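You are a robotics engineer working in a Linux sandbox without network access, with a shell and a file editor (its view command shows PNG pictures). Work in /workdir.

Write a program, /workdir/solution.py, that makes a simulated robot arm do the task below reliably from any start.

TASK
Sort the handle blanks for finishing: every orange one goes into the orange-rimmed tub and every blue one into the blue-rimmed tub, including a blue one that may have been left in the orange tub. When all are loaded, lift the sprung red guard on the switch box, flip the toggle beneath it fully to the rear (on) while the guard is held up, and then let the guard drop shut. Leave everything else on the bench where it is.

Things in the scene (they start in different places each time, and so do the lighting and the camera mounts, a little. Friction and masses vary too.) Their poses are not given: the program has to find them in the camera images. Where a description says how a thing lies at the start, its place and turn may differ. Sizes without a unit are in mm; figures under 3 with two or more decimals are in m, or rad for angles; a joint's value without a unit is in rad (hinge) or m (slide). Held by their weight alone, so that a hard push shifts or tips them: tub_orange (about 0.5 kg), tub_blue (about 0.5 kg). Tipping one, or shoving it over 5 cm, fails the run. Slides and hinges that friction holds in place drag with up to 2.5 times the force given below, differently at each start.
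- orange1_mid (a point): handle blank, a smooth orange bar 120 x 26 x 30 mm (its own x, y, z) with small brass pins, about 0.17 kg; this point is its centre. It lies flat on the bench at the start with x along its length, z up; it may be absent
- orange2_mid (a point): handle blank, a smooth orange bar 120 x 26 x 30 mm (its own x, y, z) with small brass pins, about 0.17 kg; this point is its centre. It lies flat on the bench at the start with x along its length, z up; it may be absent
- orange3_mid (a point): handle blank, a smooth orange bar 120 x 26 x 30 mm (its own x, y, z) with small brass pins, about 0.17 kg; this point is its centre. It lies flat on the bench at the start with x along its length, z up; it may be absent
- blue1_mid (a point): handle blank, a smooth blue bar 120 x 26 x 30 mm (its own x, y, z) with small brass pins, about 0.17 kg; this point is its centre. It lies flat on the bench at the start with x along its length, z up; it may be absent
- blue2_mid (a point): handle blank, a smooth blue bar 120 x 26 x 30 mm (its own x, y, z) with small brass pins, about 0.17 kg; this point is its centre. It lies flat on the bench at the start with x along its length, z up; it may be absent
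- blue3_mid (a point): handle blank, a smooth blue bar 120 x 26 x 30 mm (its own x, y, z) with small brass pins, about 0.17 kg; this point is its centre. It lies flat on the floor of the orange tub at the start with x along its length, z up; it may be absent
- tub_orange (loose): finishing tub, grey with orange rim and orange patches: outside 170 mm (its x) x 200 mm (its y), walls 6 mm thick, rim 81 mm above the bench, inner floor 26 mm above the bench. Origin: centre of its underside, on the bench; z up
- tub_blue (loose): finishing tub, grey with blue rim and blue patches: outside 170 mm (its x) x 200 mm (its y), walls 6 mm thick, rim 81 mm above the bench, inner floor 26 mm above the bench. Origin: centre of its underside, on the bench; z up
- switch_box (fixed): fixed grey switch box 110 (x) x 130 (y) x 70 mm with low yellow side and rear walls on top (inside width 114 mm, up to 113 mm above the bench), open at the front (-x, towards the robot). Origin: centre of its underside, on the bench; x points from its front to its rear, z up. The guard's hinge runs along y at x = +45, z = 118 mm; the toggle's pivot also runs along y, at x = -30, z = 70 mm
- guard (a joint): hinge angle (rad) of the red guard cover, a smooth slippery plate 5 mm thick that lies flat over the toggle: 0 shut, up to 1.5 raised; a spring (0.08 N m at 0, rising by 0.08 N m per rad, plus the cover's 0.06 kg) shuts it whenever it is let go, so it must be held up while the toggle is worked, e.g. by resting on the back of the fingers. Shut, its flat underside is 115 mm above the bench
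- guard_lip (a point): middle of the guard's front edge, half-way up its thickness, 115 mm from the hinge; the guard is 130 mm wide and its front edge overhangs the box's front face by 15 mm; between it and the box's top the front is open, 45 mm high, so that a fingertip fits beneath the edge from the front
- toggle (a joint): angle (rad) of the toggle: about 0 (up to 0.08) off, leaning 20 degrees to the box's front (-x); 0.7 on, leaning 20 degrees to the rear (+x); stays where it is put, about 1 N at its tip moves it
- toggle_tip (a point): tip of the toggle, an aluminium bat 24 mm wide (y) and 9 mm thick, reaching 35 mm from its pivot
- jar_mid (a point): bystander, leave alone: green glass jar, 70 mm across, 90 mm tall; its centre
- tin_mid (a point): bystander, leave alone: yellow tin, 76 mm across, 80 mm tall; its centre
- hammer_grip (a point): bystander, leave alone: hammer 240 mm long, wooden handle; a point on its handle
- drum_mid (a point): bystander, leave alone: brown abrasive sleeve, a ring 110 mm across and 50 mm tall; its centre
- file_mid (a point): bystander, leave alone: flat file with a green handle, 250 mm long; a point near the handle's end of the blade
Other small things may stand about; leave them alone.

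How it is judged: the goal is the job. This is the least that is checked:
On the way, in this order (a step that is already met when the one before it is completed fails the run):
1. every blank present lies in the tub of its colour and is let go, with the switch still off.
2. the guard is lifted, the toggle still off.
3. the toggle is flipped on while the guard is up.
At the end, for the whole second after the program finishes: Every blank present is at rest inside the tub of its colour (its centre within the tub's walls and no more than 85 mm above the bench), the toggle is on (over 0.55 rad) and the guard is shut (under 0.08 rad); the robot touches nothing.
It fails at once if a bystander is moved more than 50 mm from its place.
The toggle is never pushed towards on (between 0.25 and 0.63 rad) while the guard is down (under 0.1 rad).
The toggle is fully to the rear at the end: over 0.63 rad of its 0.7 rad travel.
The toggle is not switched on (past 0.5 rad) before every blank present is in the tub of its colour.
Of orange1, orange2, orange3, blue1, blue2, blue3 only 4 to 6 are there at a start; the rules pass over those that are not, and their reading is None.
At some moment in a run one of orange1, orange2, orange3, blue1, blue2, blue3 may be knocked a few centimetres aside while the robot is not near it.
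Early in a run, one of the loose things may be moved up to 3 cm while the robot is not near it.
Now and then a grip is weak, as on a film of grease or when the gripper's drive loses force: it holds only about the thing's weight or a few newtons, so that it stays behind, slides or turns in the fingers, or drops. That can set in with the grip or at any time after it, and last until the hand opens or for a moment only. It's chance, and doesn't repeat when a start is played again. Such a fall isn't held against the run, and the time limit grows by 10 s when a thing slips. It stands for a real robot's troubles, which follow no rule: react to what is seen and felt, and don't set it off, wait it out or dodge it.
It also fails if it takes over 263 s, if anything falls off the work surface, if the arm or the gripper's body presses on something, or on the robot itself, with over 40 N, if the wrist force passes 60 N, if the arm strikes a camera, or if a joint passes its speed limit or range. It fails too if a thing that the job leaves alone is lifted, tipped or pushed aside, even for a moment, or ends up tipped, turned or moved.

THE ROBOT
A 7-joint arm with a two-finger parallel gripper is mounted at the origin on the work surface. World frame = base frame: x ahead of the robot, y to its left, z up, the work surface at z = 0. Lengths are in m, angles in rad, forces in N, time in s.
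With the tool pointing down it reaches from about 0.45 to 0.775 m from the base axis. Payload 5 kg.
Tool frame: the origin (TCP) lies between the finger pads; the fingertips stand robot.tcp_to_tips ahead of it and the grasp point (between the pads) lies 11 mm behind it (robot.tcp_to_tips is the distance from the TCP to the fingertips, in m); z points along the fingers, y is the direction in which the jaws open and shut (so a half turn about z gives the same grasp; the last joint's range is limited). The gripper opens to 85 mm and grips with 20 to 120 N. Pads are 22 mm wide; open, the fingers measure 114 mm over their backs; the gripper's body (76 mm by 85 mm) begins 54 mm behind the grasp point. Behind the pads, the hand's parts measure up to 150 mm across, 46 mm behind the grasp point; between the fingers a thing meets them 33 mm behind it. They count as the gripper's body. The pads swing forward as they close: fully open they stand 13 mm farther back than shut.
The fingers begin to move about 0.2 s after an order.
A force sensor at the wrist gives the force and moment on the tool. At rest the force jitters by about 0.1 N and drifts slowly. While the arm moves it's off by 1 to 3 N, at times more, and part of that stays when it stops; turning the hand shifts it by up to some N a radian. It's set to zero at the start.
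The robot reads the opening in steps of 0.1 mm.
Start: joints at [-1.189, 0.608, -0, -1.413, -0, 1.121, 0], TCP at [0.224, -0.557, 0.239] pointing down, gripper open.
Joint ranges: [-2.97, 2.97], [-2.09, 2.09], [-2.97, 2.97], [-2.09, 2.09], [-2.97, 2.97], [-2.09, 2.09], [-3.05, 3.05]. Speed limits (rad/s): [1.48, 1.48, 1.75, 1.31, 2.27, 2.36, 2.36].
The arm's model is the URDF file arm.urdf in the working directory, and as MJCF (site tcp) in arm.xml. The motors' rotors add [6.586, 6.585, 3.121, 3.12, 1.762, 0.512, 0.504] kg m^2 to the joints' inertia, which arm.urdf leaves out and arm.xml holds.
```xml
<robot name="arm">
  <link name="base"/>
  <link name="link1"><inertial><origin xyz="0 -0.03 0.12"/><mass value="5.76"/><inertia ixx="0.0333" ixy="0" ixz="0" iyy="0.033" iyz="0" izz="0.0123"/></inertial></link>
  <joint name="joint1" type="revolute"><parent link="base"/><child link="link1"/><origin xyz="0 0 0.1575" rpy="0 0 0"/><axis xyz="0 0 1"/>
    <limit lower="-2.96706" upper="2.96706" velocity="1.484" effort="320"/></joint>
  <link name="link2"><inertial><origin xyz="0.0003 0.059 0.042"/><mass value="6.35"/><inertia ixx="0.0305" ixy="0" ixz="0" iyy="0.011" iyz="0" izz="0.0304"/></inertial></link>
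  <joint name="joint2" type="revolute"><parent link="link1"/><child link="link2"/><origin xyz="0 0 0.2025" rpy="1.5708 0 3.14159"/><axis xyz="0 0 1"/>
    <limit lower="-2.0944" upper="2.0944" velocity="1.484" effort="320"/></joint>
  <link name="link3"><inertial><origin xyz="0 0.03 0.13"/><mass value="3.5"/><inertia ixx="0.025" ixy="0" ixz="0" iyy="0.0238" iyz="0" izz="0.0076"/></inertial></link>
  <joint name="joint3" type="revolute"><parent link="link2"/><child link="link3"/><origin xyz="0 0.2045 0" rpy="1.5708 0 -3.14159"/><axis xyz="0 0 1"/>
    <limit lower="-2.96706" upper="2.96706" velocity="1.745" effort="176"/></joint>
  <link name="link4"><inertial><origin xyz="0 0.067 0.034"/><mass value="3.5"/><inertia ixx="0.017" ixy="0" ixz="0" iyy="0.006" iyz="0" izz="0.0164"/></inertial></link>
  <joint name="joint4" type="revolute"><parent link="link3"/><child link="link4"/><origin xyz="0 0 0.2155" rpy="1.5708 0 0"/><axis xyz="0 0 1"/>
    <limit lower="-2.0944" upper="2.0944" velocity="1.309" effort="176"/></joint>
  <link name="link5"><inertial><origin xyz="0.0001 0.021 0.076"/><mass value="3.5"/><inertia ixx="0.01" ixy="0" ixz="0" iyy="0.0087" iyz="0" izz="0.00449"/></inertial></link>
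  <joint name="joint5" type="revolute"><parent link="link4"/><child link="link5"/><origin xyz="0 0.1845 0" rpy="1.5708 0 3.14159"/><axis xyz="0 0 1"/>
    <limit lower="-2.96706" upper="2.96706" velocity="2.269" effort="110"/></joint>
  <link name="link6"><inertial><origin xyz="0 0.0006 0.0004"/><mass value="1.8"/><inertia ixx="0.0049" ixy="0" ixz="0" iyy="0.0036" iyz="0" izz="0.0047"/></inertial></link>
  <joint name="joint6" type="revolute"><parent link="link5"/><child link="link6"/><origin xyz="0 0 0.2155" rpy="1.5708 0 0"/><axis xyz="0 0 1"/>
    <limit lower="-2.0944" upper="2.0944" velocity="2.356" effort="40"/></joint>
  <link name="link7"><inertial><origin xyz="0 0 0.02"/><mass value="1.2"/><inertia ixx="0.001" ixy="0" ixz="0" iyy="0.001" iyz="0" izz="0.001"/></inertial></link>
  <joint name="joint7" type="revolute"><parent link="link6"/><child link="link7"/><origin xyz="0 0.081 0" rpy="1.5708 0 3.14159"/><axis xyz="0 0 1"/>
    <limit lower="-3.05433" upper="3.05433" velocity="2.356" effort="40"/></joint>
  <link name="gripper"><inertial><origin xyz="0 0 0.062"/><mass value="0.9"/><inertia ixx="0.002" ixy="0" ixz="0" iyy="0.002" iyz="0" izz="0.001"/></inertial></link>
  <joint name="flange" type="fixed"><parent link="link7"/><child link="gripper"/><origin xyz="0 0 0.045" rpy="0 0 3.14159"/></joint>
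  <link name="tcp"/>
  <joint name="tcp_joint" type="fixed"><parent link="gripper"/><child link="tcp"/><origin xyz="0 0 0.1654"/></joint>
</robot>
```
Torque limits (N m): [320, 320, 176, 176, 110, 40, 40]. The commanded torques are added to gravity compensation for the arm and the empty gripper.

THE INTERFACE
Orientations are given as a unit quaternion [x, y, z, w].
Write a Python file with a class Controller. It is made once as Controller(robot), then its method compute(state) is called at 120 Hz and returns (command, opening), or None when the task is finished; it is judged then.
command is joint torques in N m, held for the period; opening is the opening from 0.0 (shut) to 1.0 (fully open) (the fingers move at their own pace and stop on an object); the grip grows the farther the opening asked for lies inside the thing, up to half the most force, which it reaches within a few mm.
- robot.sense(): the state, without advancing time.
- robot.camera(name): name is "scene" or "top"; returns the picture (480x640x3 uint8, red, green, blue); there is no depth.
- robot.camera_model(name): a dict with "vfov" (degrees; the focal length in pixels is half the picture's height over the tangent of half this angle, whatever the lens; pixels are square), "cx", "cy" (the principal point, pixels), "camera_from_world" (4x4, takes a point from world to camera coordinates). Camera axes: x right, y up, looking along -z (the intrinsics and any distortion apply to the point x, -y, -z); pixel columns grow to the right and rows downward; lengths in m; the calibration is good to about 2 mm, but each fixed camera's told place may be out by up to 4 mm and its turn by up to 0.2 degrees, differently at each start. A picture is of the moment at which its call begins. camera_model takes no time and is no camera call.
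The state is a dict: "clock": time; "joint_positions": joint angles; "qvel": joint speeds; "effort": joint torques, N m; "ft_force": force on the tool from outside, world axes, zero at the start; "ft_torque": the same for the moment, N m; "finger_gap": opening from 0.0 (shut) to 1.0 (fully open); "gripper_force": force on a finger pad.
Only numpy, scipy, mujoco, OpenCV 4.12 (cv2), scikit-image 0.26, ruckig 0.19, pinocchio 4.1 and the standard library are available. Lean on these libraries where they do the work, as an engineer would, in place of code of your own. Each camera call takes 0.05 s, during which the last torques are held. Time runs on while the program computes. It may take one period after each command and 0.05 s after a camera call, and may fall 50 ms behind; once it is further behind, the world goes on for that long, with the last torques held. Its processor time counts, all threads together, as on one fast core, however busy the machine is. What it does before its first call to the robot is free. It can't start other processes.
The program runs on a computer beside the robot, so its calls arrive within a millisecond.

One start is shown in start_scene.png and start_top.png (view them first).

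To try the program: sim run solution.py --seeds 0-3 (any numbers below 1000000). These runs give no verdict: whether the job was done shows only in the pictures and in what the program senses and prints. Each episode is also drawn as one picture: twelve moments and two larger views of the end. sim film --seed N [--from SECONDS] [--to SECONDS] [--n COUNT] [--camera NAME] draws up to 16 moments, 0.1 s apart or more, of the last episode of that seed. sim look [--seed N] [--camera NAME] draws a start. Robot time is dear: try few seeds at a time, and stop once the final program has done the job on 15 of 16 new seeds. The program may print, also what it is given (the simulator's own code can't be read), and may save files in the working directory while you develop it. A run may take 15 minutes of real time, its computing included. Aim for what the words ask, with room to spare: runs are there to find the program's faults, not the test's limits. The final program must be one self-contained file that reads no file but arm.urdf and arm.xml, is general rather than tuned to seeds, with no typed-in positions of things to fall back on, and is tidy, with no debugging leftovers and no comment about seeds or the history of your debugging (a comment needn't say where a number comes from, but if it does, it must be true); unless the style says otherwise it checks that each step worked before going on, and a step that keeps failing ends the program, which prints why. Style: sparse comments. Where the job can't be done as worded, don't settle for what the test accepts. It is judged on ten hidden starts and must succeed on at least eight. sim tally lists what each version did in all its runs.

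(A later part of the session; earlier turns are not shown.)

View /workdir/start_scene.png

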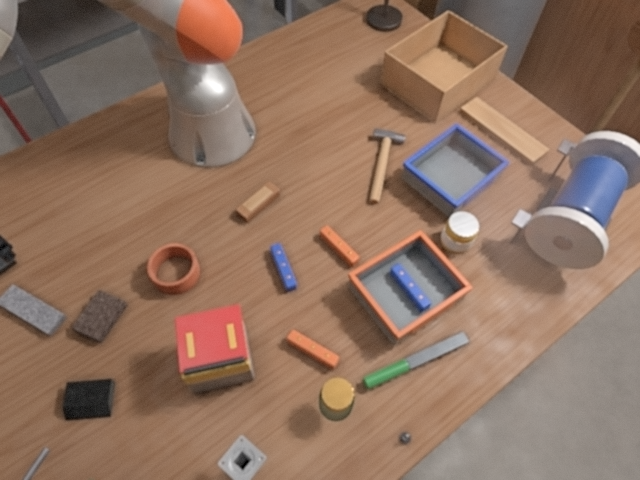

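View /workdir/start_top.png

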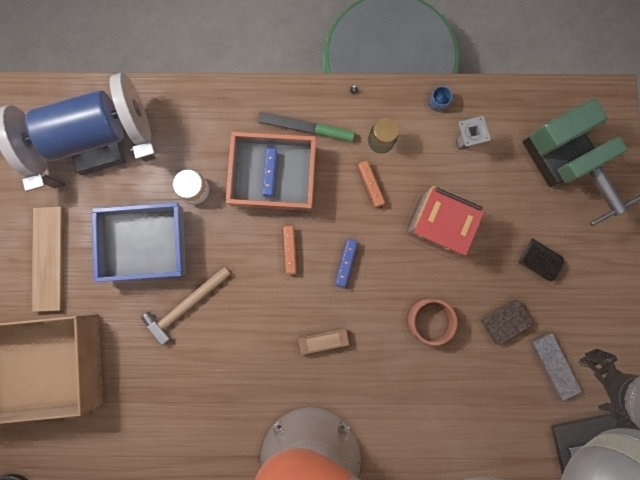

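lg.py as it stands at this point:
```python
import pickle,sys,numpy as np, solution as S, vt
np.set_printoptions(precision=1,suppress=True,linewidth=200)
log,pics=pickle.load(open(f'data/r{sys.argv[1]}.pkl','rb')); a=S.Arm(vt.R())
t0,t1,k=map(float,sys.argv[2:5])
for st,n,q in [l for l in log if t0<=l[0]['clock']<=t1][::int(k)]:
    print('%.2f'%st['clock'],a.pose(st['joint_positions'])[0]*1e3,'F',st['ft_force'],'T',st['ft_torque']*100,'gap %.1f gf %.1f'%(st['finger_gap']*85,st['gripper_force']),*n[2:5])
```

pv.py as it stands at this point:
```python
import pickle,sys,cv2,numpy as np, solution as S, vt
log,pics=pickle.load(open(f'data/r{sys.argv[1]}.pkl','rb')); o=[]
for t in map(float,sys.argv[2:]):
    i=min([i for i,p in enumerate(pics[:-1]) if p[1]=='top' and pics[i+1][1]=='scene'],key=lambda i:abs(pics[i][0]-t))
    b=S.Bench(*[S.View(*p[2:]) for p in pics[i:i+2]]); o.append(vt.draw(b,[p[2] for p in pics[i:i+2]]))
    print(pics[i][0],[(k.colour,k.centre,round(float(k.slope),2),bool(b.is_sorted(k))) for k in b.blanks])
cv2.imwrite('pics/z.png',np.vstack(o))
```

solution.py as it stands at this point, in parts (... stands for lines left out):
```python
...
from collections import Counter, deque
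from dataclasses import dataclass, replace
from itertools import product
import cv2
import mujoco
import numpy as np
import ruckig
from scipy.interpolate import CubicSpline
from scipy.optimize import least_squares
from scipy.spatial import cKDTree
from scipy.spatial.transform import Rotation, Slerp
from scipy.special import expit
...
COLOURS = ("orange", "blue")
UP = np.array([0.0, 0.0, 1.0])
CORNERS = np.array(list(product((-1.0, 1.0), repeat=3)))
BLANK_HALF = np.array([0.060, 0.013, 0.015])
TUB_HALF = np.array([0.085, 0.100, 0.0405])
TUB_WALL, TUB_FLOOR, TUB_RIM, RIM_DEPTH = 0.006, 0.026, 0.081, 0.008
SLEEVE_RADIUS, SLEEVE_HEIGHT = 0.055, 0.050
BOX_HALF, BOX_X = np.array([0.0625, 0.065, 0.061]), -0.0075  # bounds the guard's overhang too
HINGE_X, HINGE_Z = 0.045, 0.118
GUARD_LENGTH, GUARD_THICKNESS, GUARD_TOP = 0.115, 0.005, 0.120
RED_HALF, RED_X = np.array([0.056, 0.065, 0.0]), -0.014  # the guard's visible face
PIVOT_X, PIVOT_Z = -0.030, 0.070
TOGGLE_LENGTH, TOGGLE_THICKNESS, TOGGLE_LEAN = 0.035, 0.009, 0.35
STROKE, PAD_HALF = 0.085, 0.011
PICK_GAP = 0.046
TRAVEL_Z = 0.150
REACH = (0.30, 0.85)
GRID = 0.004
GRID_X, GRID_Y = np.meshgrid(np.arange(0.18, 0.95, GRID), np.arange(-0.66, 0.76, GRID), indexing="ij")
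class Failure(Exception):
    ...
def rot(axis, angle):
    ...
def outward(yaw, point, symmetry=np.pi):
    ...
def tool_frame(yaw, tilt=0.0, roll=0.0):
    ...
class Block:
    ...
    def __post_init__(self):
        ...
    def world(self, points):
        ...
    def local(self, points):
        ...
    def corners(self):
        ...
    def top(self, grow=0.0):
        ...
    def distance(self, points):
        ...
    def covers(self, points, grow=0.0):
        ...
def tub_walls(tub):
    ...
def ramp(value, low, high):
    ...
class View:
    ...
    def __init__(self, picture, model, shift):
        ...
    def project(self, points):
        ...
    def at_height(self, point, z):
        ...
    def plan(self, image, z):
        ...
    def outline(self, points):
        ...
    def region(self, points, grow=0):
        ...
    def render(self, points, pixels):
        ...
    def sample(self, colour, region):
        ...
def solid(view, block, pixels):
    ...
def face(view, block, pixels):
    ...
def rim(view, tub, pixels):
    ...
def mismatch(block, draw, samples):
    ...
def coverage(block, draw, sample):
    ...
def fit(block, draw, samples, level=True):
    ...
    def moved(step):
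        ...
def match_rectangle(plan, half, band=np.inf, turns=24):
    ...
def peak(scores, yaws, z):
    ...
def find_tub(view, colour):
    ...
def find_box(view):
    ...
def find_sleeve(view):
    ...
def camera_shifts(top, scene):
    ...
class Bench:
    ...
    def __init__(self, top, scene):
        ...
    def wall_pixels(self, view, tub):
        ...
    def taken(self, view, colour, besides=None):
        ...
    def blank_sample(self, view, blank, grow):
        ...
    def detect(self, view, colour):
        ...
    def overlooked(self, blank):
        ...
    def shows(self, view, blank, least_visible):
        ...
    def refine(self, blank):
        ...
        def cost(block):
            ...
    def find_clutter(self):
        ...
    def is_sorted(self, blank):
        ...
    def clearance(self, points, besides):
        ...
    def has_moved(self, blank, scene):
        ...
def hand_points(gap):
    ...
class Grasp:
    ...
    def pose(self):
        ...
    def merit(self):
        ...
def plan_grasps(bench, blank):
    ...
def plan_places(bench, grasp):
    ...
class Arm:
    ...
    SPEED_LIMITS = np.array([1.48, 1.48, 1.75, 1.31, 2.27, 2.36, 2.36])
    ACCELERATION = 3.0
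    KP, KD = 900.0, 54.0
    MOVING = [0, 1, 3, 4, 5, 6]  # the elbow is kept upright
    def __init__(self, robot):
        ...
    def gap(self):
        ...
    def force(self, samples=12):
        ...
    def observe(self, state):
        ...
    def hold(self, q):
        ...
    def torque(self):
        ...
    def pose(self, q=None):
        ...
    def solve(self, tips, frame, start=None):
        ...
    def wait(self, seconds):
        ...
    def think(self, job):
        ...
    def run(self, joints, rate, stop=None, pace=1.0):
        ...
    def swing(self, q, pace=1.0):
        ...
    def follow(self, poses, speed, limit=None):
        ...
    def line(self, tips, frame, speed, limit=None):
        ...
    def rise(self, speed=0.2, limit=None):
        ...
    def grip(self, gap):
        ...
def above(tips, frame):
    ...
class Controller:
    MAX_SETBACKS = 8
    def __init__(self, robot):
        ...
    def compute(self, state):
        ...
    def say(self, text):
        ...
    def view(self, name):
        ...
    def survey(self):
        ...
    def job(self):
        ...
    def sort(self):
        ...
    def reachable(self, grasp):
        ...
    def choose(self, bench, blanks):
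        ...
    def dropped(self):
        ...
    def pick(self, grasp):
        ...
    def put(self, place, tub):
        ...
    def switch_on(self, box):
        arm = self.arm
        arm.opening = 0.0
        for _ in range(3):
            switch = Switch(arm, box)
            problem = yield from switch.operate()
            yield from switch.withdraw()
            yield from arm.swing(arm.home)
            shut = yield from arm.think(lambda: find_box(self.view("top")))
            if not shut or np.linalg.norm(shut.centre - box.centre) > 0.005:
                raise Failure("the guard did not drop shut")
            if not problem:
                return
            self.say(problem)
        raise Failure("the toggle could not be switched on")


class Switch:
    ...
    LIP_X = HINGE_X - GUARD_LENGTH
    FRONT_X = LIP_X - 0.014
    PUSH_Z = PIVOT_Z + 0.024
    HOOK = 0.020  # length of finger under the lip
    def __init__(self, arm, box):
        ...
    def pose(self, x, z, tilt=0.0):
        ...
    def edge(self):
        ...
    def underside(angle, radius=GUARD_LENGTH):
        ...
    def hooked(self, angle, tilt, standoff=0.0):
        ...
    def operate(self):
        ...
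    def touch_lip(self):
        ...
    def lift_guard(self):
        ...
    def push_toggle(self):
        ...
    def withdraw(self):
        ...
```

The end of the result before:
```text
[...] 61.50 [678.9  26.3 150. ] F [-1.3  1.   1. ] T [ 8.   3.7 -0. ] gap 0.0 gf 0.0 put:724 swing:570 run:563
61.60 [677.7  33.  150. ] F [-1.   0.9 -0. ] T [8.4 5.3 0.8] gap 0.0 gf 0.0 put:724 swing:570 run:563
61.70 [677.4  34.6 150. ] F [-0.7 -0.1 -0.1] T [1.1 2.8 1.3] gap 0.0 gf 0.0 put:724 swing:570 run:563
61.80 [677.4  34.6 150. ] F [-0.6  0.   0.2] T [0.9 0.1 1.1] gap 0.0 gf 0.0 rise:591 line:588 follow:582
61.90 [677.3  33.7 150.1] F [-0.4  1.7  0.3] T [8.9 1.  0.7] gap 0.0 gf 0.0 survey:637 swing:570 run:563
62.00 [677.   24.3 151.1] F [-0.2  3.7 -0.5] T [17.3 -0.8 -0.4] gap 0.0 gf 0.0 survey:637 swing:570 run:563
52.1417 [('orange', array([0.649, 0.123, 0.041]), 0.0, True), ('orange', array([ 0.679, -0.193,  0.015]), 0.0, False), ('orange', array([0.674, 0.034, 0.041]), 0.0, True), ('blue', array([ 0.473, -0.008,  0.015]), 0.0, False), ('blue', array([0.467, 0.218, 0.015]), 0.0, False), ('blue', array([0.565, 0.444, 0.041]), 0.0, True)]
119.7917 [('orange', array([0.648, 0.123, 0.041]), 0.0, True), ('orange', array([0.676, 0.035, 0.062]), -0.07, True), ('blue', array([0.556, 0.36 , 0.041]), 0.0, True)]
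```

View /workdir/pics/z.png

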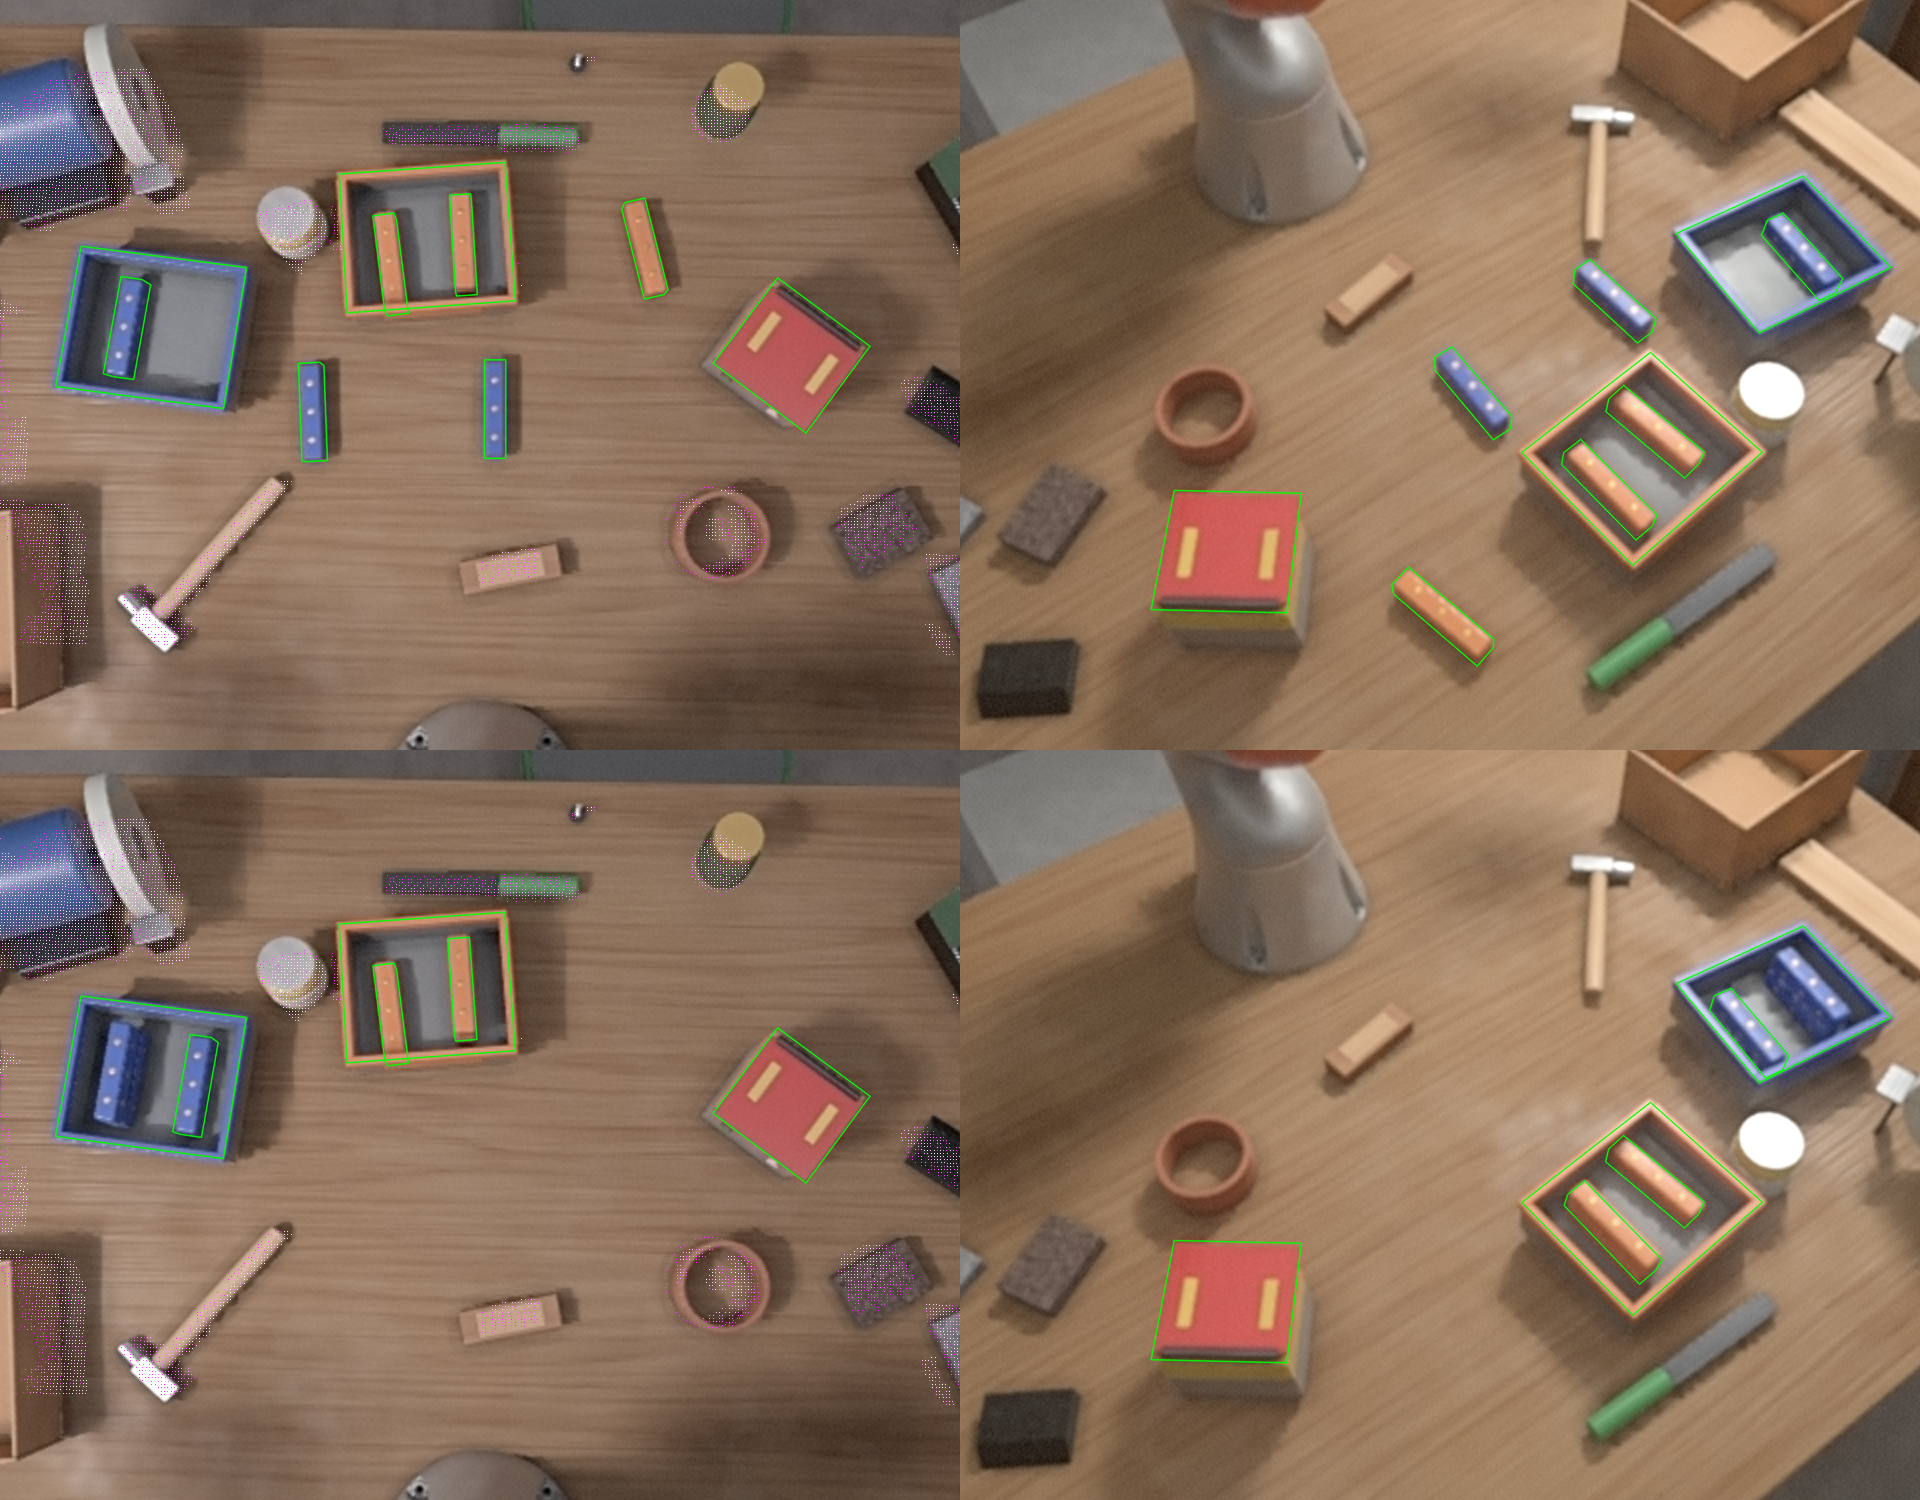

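```bash
cd /workdir; python lg.py 172780532 24.5 32 18; python - <<'E'
import pickle,cv2,numpy as np
log,pics=pickle.load(open('data/r172780532.pkl','rb'))
p=[p for p in pics if p[1]=='scene' and 17<p[0]<58]; print([x[0] for x in p])
o=[x[2][...,::-1] for x in p]+[0*p[0][2]]
cv2.imwrite('pics/z.png',np.vstack([np.hstack(o[i:i+3]) for i in (0,3,6)]))
E
(cat solution.py tail.py; cat <<'E'
def _s(s): return (yield from s.survey())
Controller.sort=_s
E
) > sw.py; sed -i 's/for _ in range(3):/for _ in range(1):/' sw.py; sim run sw.py --seeds 24
```

View /workdir/pics/z.png

```text
24.50 [ 476.9 -115.9   13.6] F [-0.9 -0.4 -0.2] T [ 0.2  2.6 -0. ] gap 46.0 gf 0.0 pick:702 line:588 follow:582
24.65 [ 477.  -115.9   11. ] F [-0.6  0.1  0.7] T [0.  0.5 0.9] gap 46.0 gf 0.0 pick:706 grip:595 wait:528
24.80 [ 476.9 -115.9   11. ] F [-0.8  0.2  0.3] T [-0.2  1.   1.1] gap 46.0 gf 0.0 pick:706 grip:595 wait:528
24.95 [ 476.9 -115.9   11. ] F [-0.6  0.5 -0.1] T [ 2.4  3.4 -1.6] gap 31.5 gf 0.0 pick:706 grip:598 wait:528
25.10 [ 477.  -116.    11.3] F [-1.6  0.4  8.6] T [13.1 20.1 -1.2] gap 24.6 gf 60.5 pick:706 grip:598 wait:528
25.25 [ 477.  -115.9   11.3] F [-0.6 -0.1  3.7] T [-2.1  6.6  0.4] gap 24.6 gf 59.9 pick:711 rise:591 line:588
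25.40 [ 476.9 -115.9   17.5] F [-0.9  0.5 -3.1] T [1.  3.1 2.2] gap 24.5 gf 59.2 pick:711 rise:591 line:588
25.55 [ 476.9 -115.9   34.8] F [ 0.4 -0.4 -2.4] T [-1.4 -1.7  0.6] gap 24.5 gf 59.2 pick:711 rise:591 line:588
25.70 [ 476.9 -115.9   52.8] F [-1.4 -0.2 -1.7] T [-0.1  2.   0.6] gap 24.5 gf 59.2 pick:711 rise:591 line:588
25.85 [ 476.9 -115.9   70.7] F [-0.2 -0.6 -2. ] T [-0.5  1.6  2.3] gap 24.5 gf 59.2 pick:711 rise:591 line:588
26.00 [ 476.9 -115.9   88.7] F [-0.9 -0.2 -1.6] T [0.7 2.2 0.7] gap 24.5 gf 59.2 pick:711 rise:591 line:588
26.15 [ 476.9 -115.9  106.7] F [-0.  -0.4 -1.9] T [3.4 2.3 0.4] gap 24.5 gf 59.2 pick:711 rise:591 line:588
26.30 [ 476.9 -115.9  124.7] F [-0.3  0.2 -2.3] T [ 0.  -0.2 -0.2] gap 24.5 gf 59.2 pick:711 rise:591 line:588
26.45 [ 476.9 -115.8  142.3] F [-0.3 -0.  -0.9] T [1.7 0.1 0.5] gap 24.5 gf 59.2 pick:711 rise:591 line:588
26.60 [ 476.8 -115.9  149.8] F [-0.9  0.2 -1.3] T [-0.1  2.2  0.6] gap 24.5 gf 59.2 pick:711 rise:591 line:588
26.75 [ 477.3 -115.6  149.9] F [-1.6 -0.8 -2.1] T [-2.6  6.9 -0.3] gap 24.5 gf 59.2 put:724 swing:570 run:563
26.90 [ 484.9 -111.5  150.3] F [-2.8 -0.5 -2.6] T [-4.2 14.   0.3] gap 24.5 gf 59.2 put:724 swing:570 run:563
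27.05 [506.8 -98.5 151.2] F [-2.1 -1.3 -2. ] T [-4.2 10.3  1.7] gap 24.5 gf 59.2 put:724 swing:570 run:563
27.20 [537.1 -77.  152.1] F [-1.6 -0.6 -1.3] T [2.  0.2 2.1] gap 24.5 gf 59.2 put:724 swing:570 run:563
27.35 [566.8 -51.5 152.7] F [-0.8  0.8 -2.7] T [2.3 0.2 0.9] gap 24.5 gf 59.2 put:724 swing:570 run:563
27.50 [594.2 -23.1 153. ] F [-0.2  0.5 -0.5] T [-2.7  0.3  0.5] gap 24.5 gf 59.1 put:724 swing:570 run:563
27.65 [618.9   8.  152.8] F [-1.3 -0.7 -1.2] T [-1.6  4.   1.2] gap 24.5 gf 59.1 put:724 swing:570 run:563
27.80 [640.7  41.5 152.2] F [ 0.4  0.3 -1.7] T [-4.4  0.3  0.8] gap 24.5 gf 59.1 put:724 swing:570 run:563
27.95 [659.1  76.6 151.3] F [-0.2  0.1 -1.7] T [ 5.2 -1.6 -0.5] gap 24.5 gf 59.1 put:724 swing:570 run:563
28.10 [671.1 104.6 150.3] F [ 0.6  1.5 -1.6] T [12.8 -3.1  0.2] gap 24.5 gf 59.0 put:724 swing:570 run:563
28.25 [675.5 116.6 149.9] F [-0.5  0.4 -2.2] T [ 5.4 -1.3 -0.3] gap 24.5 gf 59.0 put:724 swing:570 run:563
28.40 [676.  117.9 149.9] F [-0.7 -0.5 -1.9] T [-2.7  2.9  1. ] gap 24.5 gf 59.0 put:728 think:532 wait:528
28.55 [676.  117.9 149.9] F [-0.6 -0.4 -1.7] T [-1.7  2.5  1.5] gap 24.5 gf 59.0 put:728 think:532 wait:528
28.70 [676.  117.9 149.8] F [-0.7 -0.5 -1.8] T [-4.1  3.1 -0.5] gap 24.5 gf 59.0 put:728 think:532 wait:528
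29.02 [675.8 117.8 149. ] F [-0.6  0.7  0.3] T [1.2 4.  1.7] gap 24.5 gf 59.0 put:733 line:588 follow:582
29.18 [675.7 117.8 141.8] F [-0.7 -0.8 -2. ] T [-0.7  4.9  1.1] gap 24.5 gf 59.0 put:733 line:588 follow:582
29.32 [675.8 117.8 134.4] F [-0.3 -0.6 -1. ] T [-2.8  1.9  1.2] gap 24.5 gf 59.0 put:733 line:588 follow:582
29.48 [675.8 117.8 126.9] F [-0.4 -0.1 -2. ] T [-3.1  1.  -0.2] gap 24.5 gf 59.0 put:733 line:588 follow:582
29.62 [675.8 117.8 119.4] F [-1.3  0.1 -2.4] T [-1.8  2.9  2.3] gap 24.5 gf 59.0 put:733 line:588 follow:582
29.77 [675.9 117.9 111.9] F [-0.8  0.5 -1.4] T [0.5 2.3 2. ] gap 24.5 gf 59.0 put:733 line:588 follow:582
29.93 [675.9 117.9 104.4] F [-0.2  0.3 -2.1] T [ 0.1  0.7 -0.5] gap 24.5 gf 59.0 put:733 line:588 follow:582
30.07 [675.9 117.9  96.9] F [-0.6 -0.5 -1.6] T [-1.2  2.3 -0. ] gap 24.5 gf 59.0 put:733 line:588 follow:582
30.23 [675.9 117.9  89.4] F [-0.5  0.1 -2. ] T [ 3.1  2.8 -0.1] gap 24.5 gf 59.0 put:733 line:588 follow:582
30.38 [675.9 117.9  81.9] F [-0.7 -0.2 -2.3] T [-1.7  4.2 -0.5] gap 24.5 gf 59.0 put:733 line:588 follow:582
30.52 [675.9 117.9  74.3] F [-1.  -0.2 -1.7] T [-0.6  7.8 -1.9] gap 24.5 gf 59.0 put:733 line:588 follow:582
30.68 [675.9 117.9  66.9] F [-1.2 -0.6 -1.5] T [-2.5  2.7  2. ] gap 24.5 gf 59.0 put:733 line:588 follow:582
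30.82 [675.9 117.9  59.4] F [-0.8 -0.1 -1.8] T [-1.9  3.2  0.1] gap 24.5 gf 59.0 put:733 line:588 follow:582
30.98 [675.9 117.9  51.8] F [-1.1 -0.4 -1.4] T [-1.8  4.9  0.2] gap 24.5 gf 59.0 put:733 line:588 follow:582
31.12 [676.  117.9  44.4] F [-0.9 -0.1 -2.4] T [1.7 3.5 1.1] gap 24.5 gf 59.0 put:733 line:588 follow:582
31.27 [676.  118.   41.9] F [-0.6  0.1 -1.7] T [ 1.8  1.6 -0.5] gap 24.5 gf 59.0 put:734 line:588 follow:582
31.43 [676.  117.9  40.1] F [-0.8 -0.4 -1.4] T [0.1 2.4 0.7] gap 24.5 gf 59.0 put:734 line:588 follow:582
31.57 [676.  117.9  37.8] F [-0.8  0.2 -1.5] T [2.9 2.  0.2] gap 24.5 gf 59.0 put:734 line:588 follow:582
31.73 [675.9 117.8  37.5] F [-0.7 -0.6 -1.6] T [-2.8  0.5  0. ] gap 24.5 gf 59.2 put:738 grip:595 wait:528
31.88 [675.9 117.9  37.5] F [-0.5 -0.6  0.5] T [-5.   0.5  1. ] gap 31.2 gf 0.0 put:738 grip:598 wait:528
[18.2167, 21.6083, 28.7417, 35.1083, 38.8917, 45.8833, 52.1417, 55.4833]
seed 24: ran (24.45 s, 1.77 s of it while the program computed)
  peaks (forces smoothed over 0.04 s; joint_speed as a share of its limit): {'wrist_N': 13.95, 'joint_speed': 0.73}
  printed:
    id 180416616
    lip corr 0.0012
      23.1 s  the fingers jammed under the guard
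      23.1 s  giving up: the toggle could not be switched on
seed 24 drawn, picture: /workdir/pics/film_12_24.png
1 run
```

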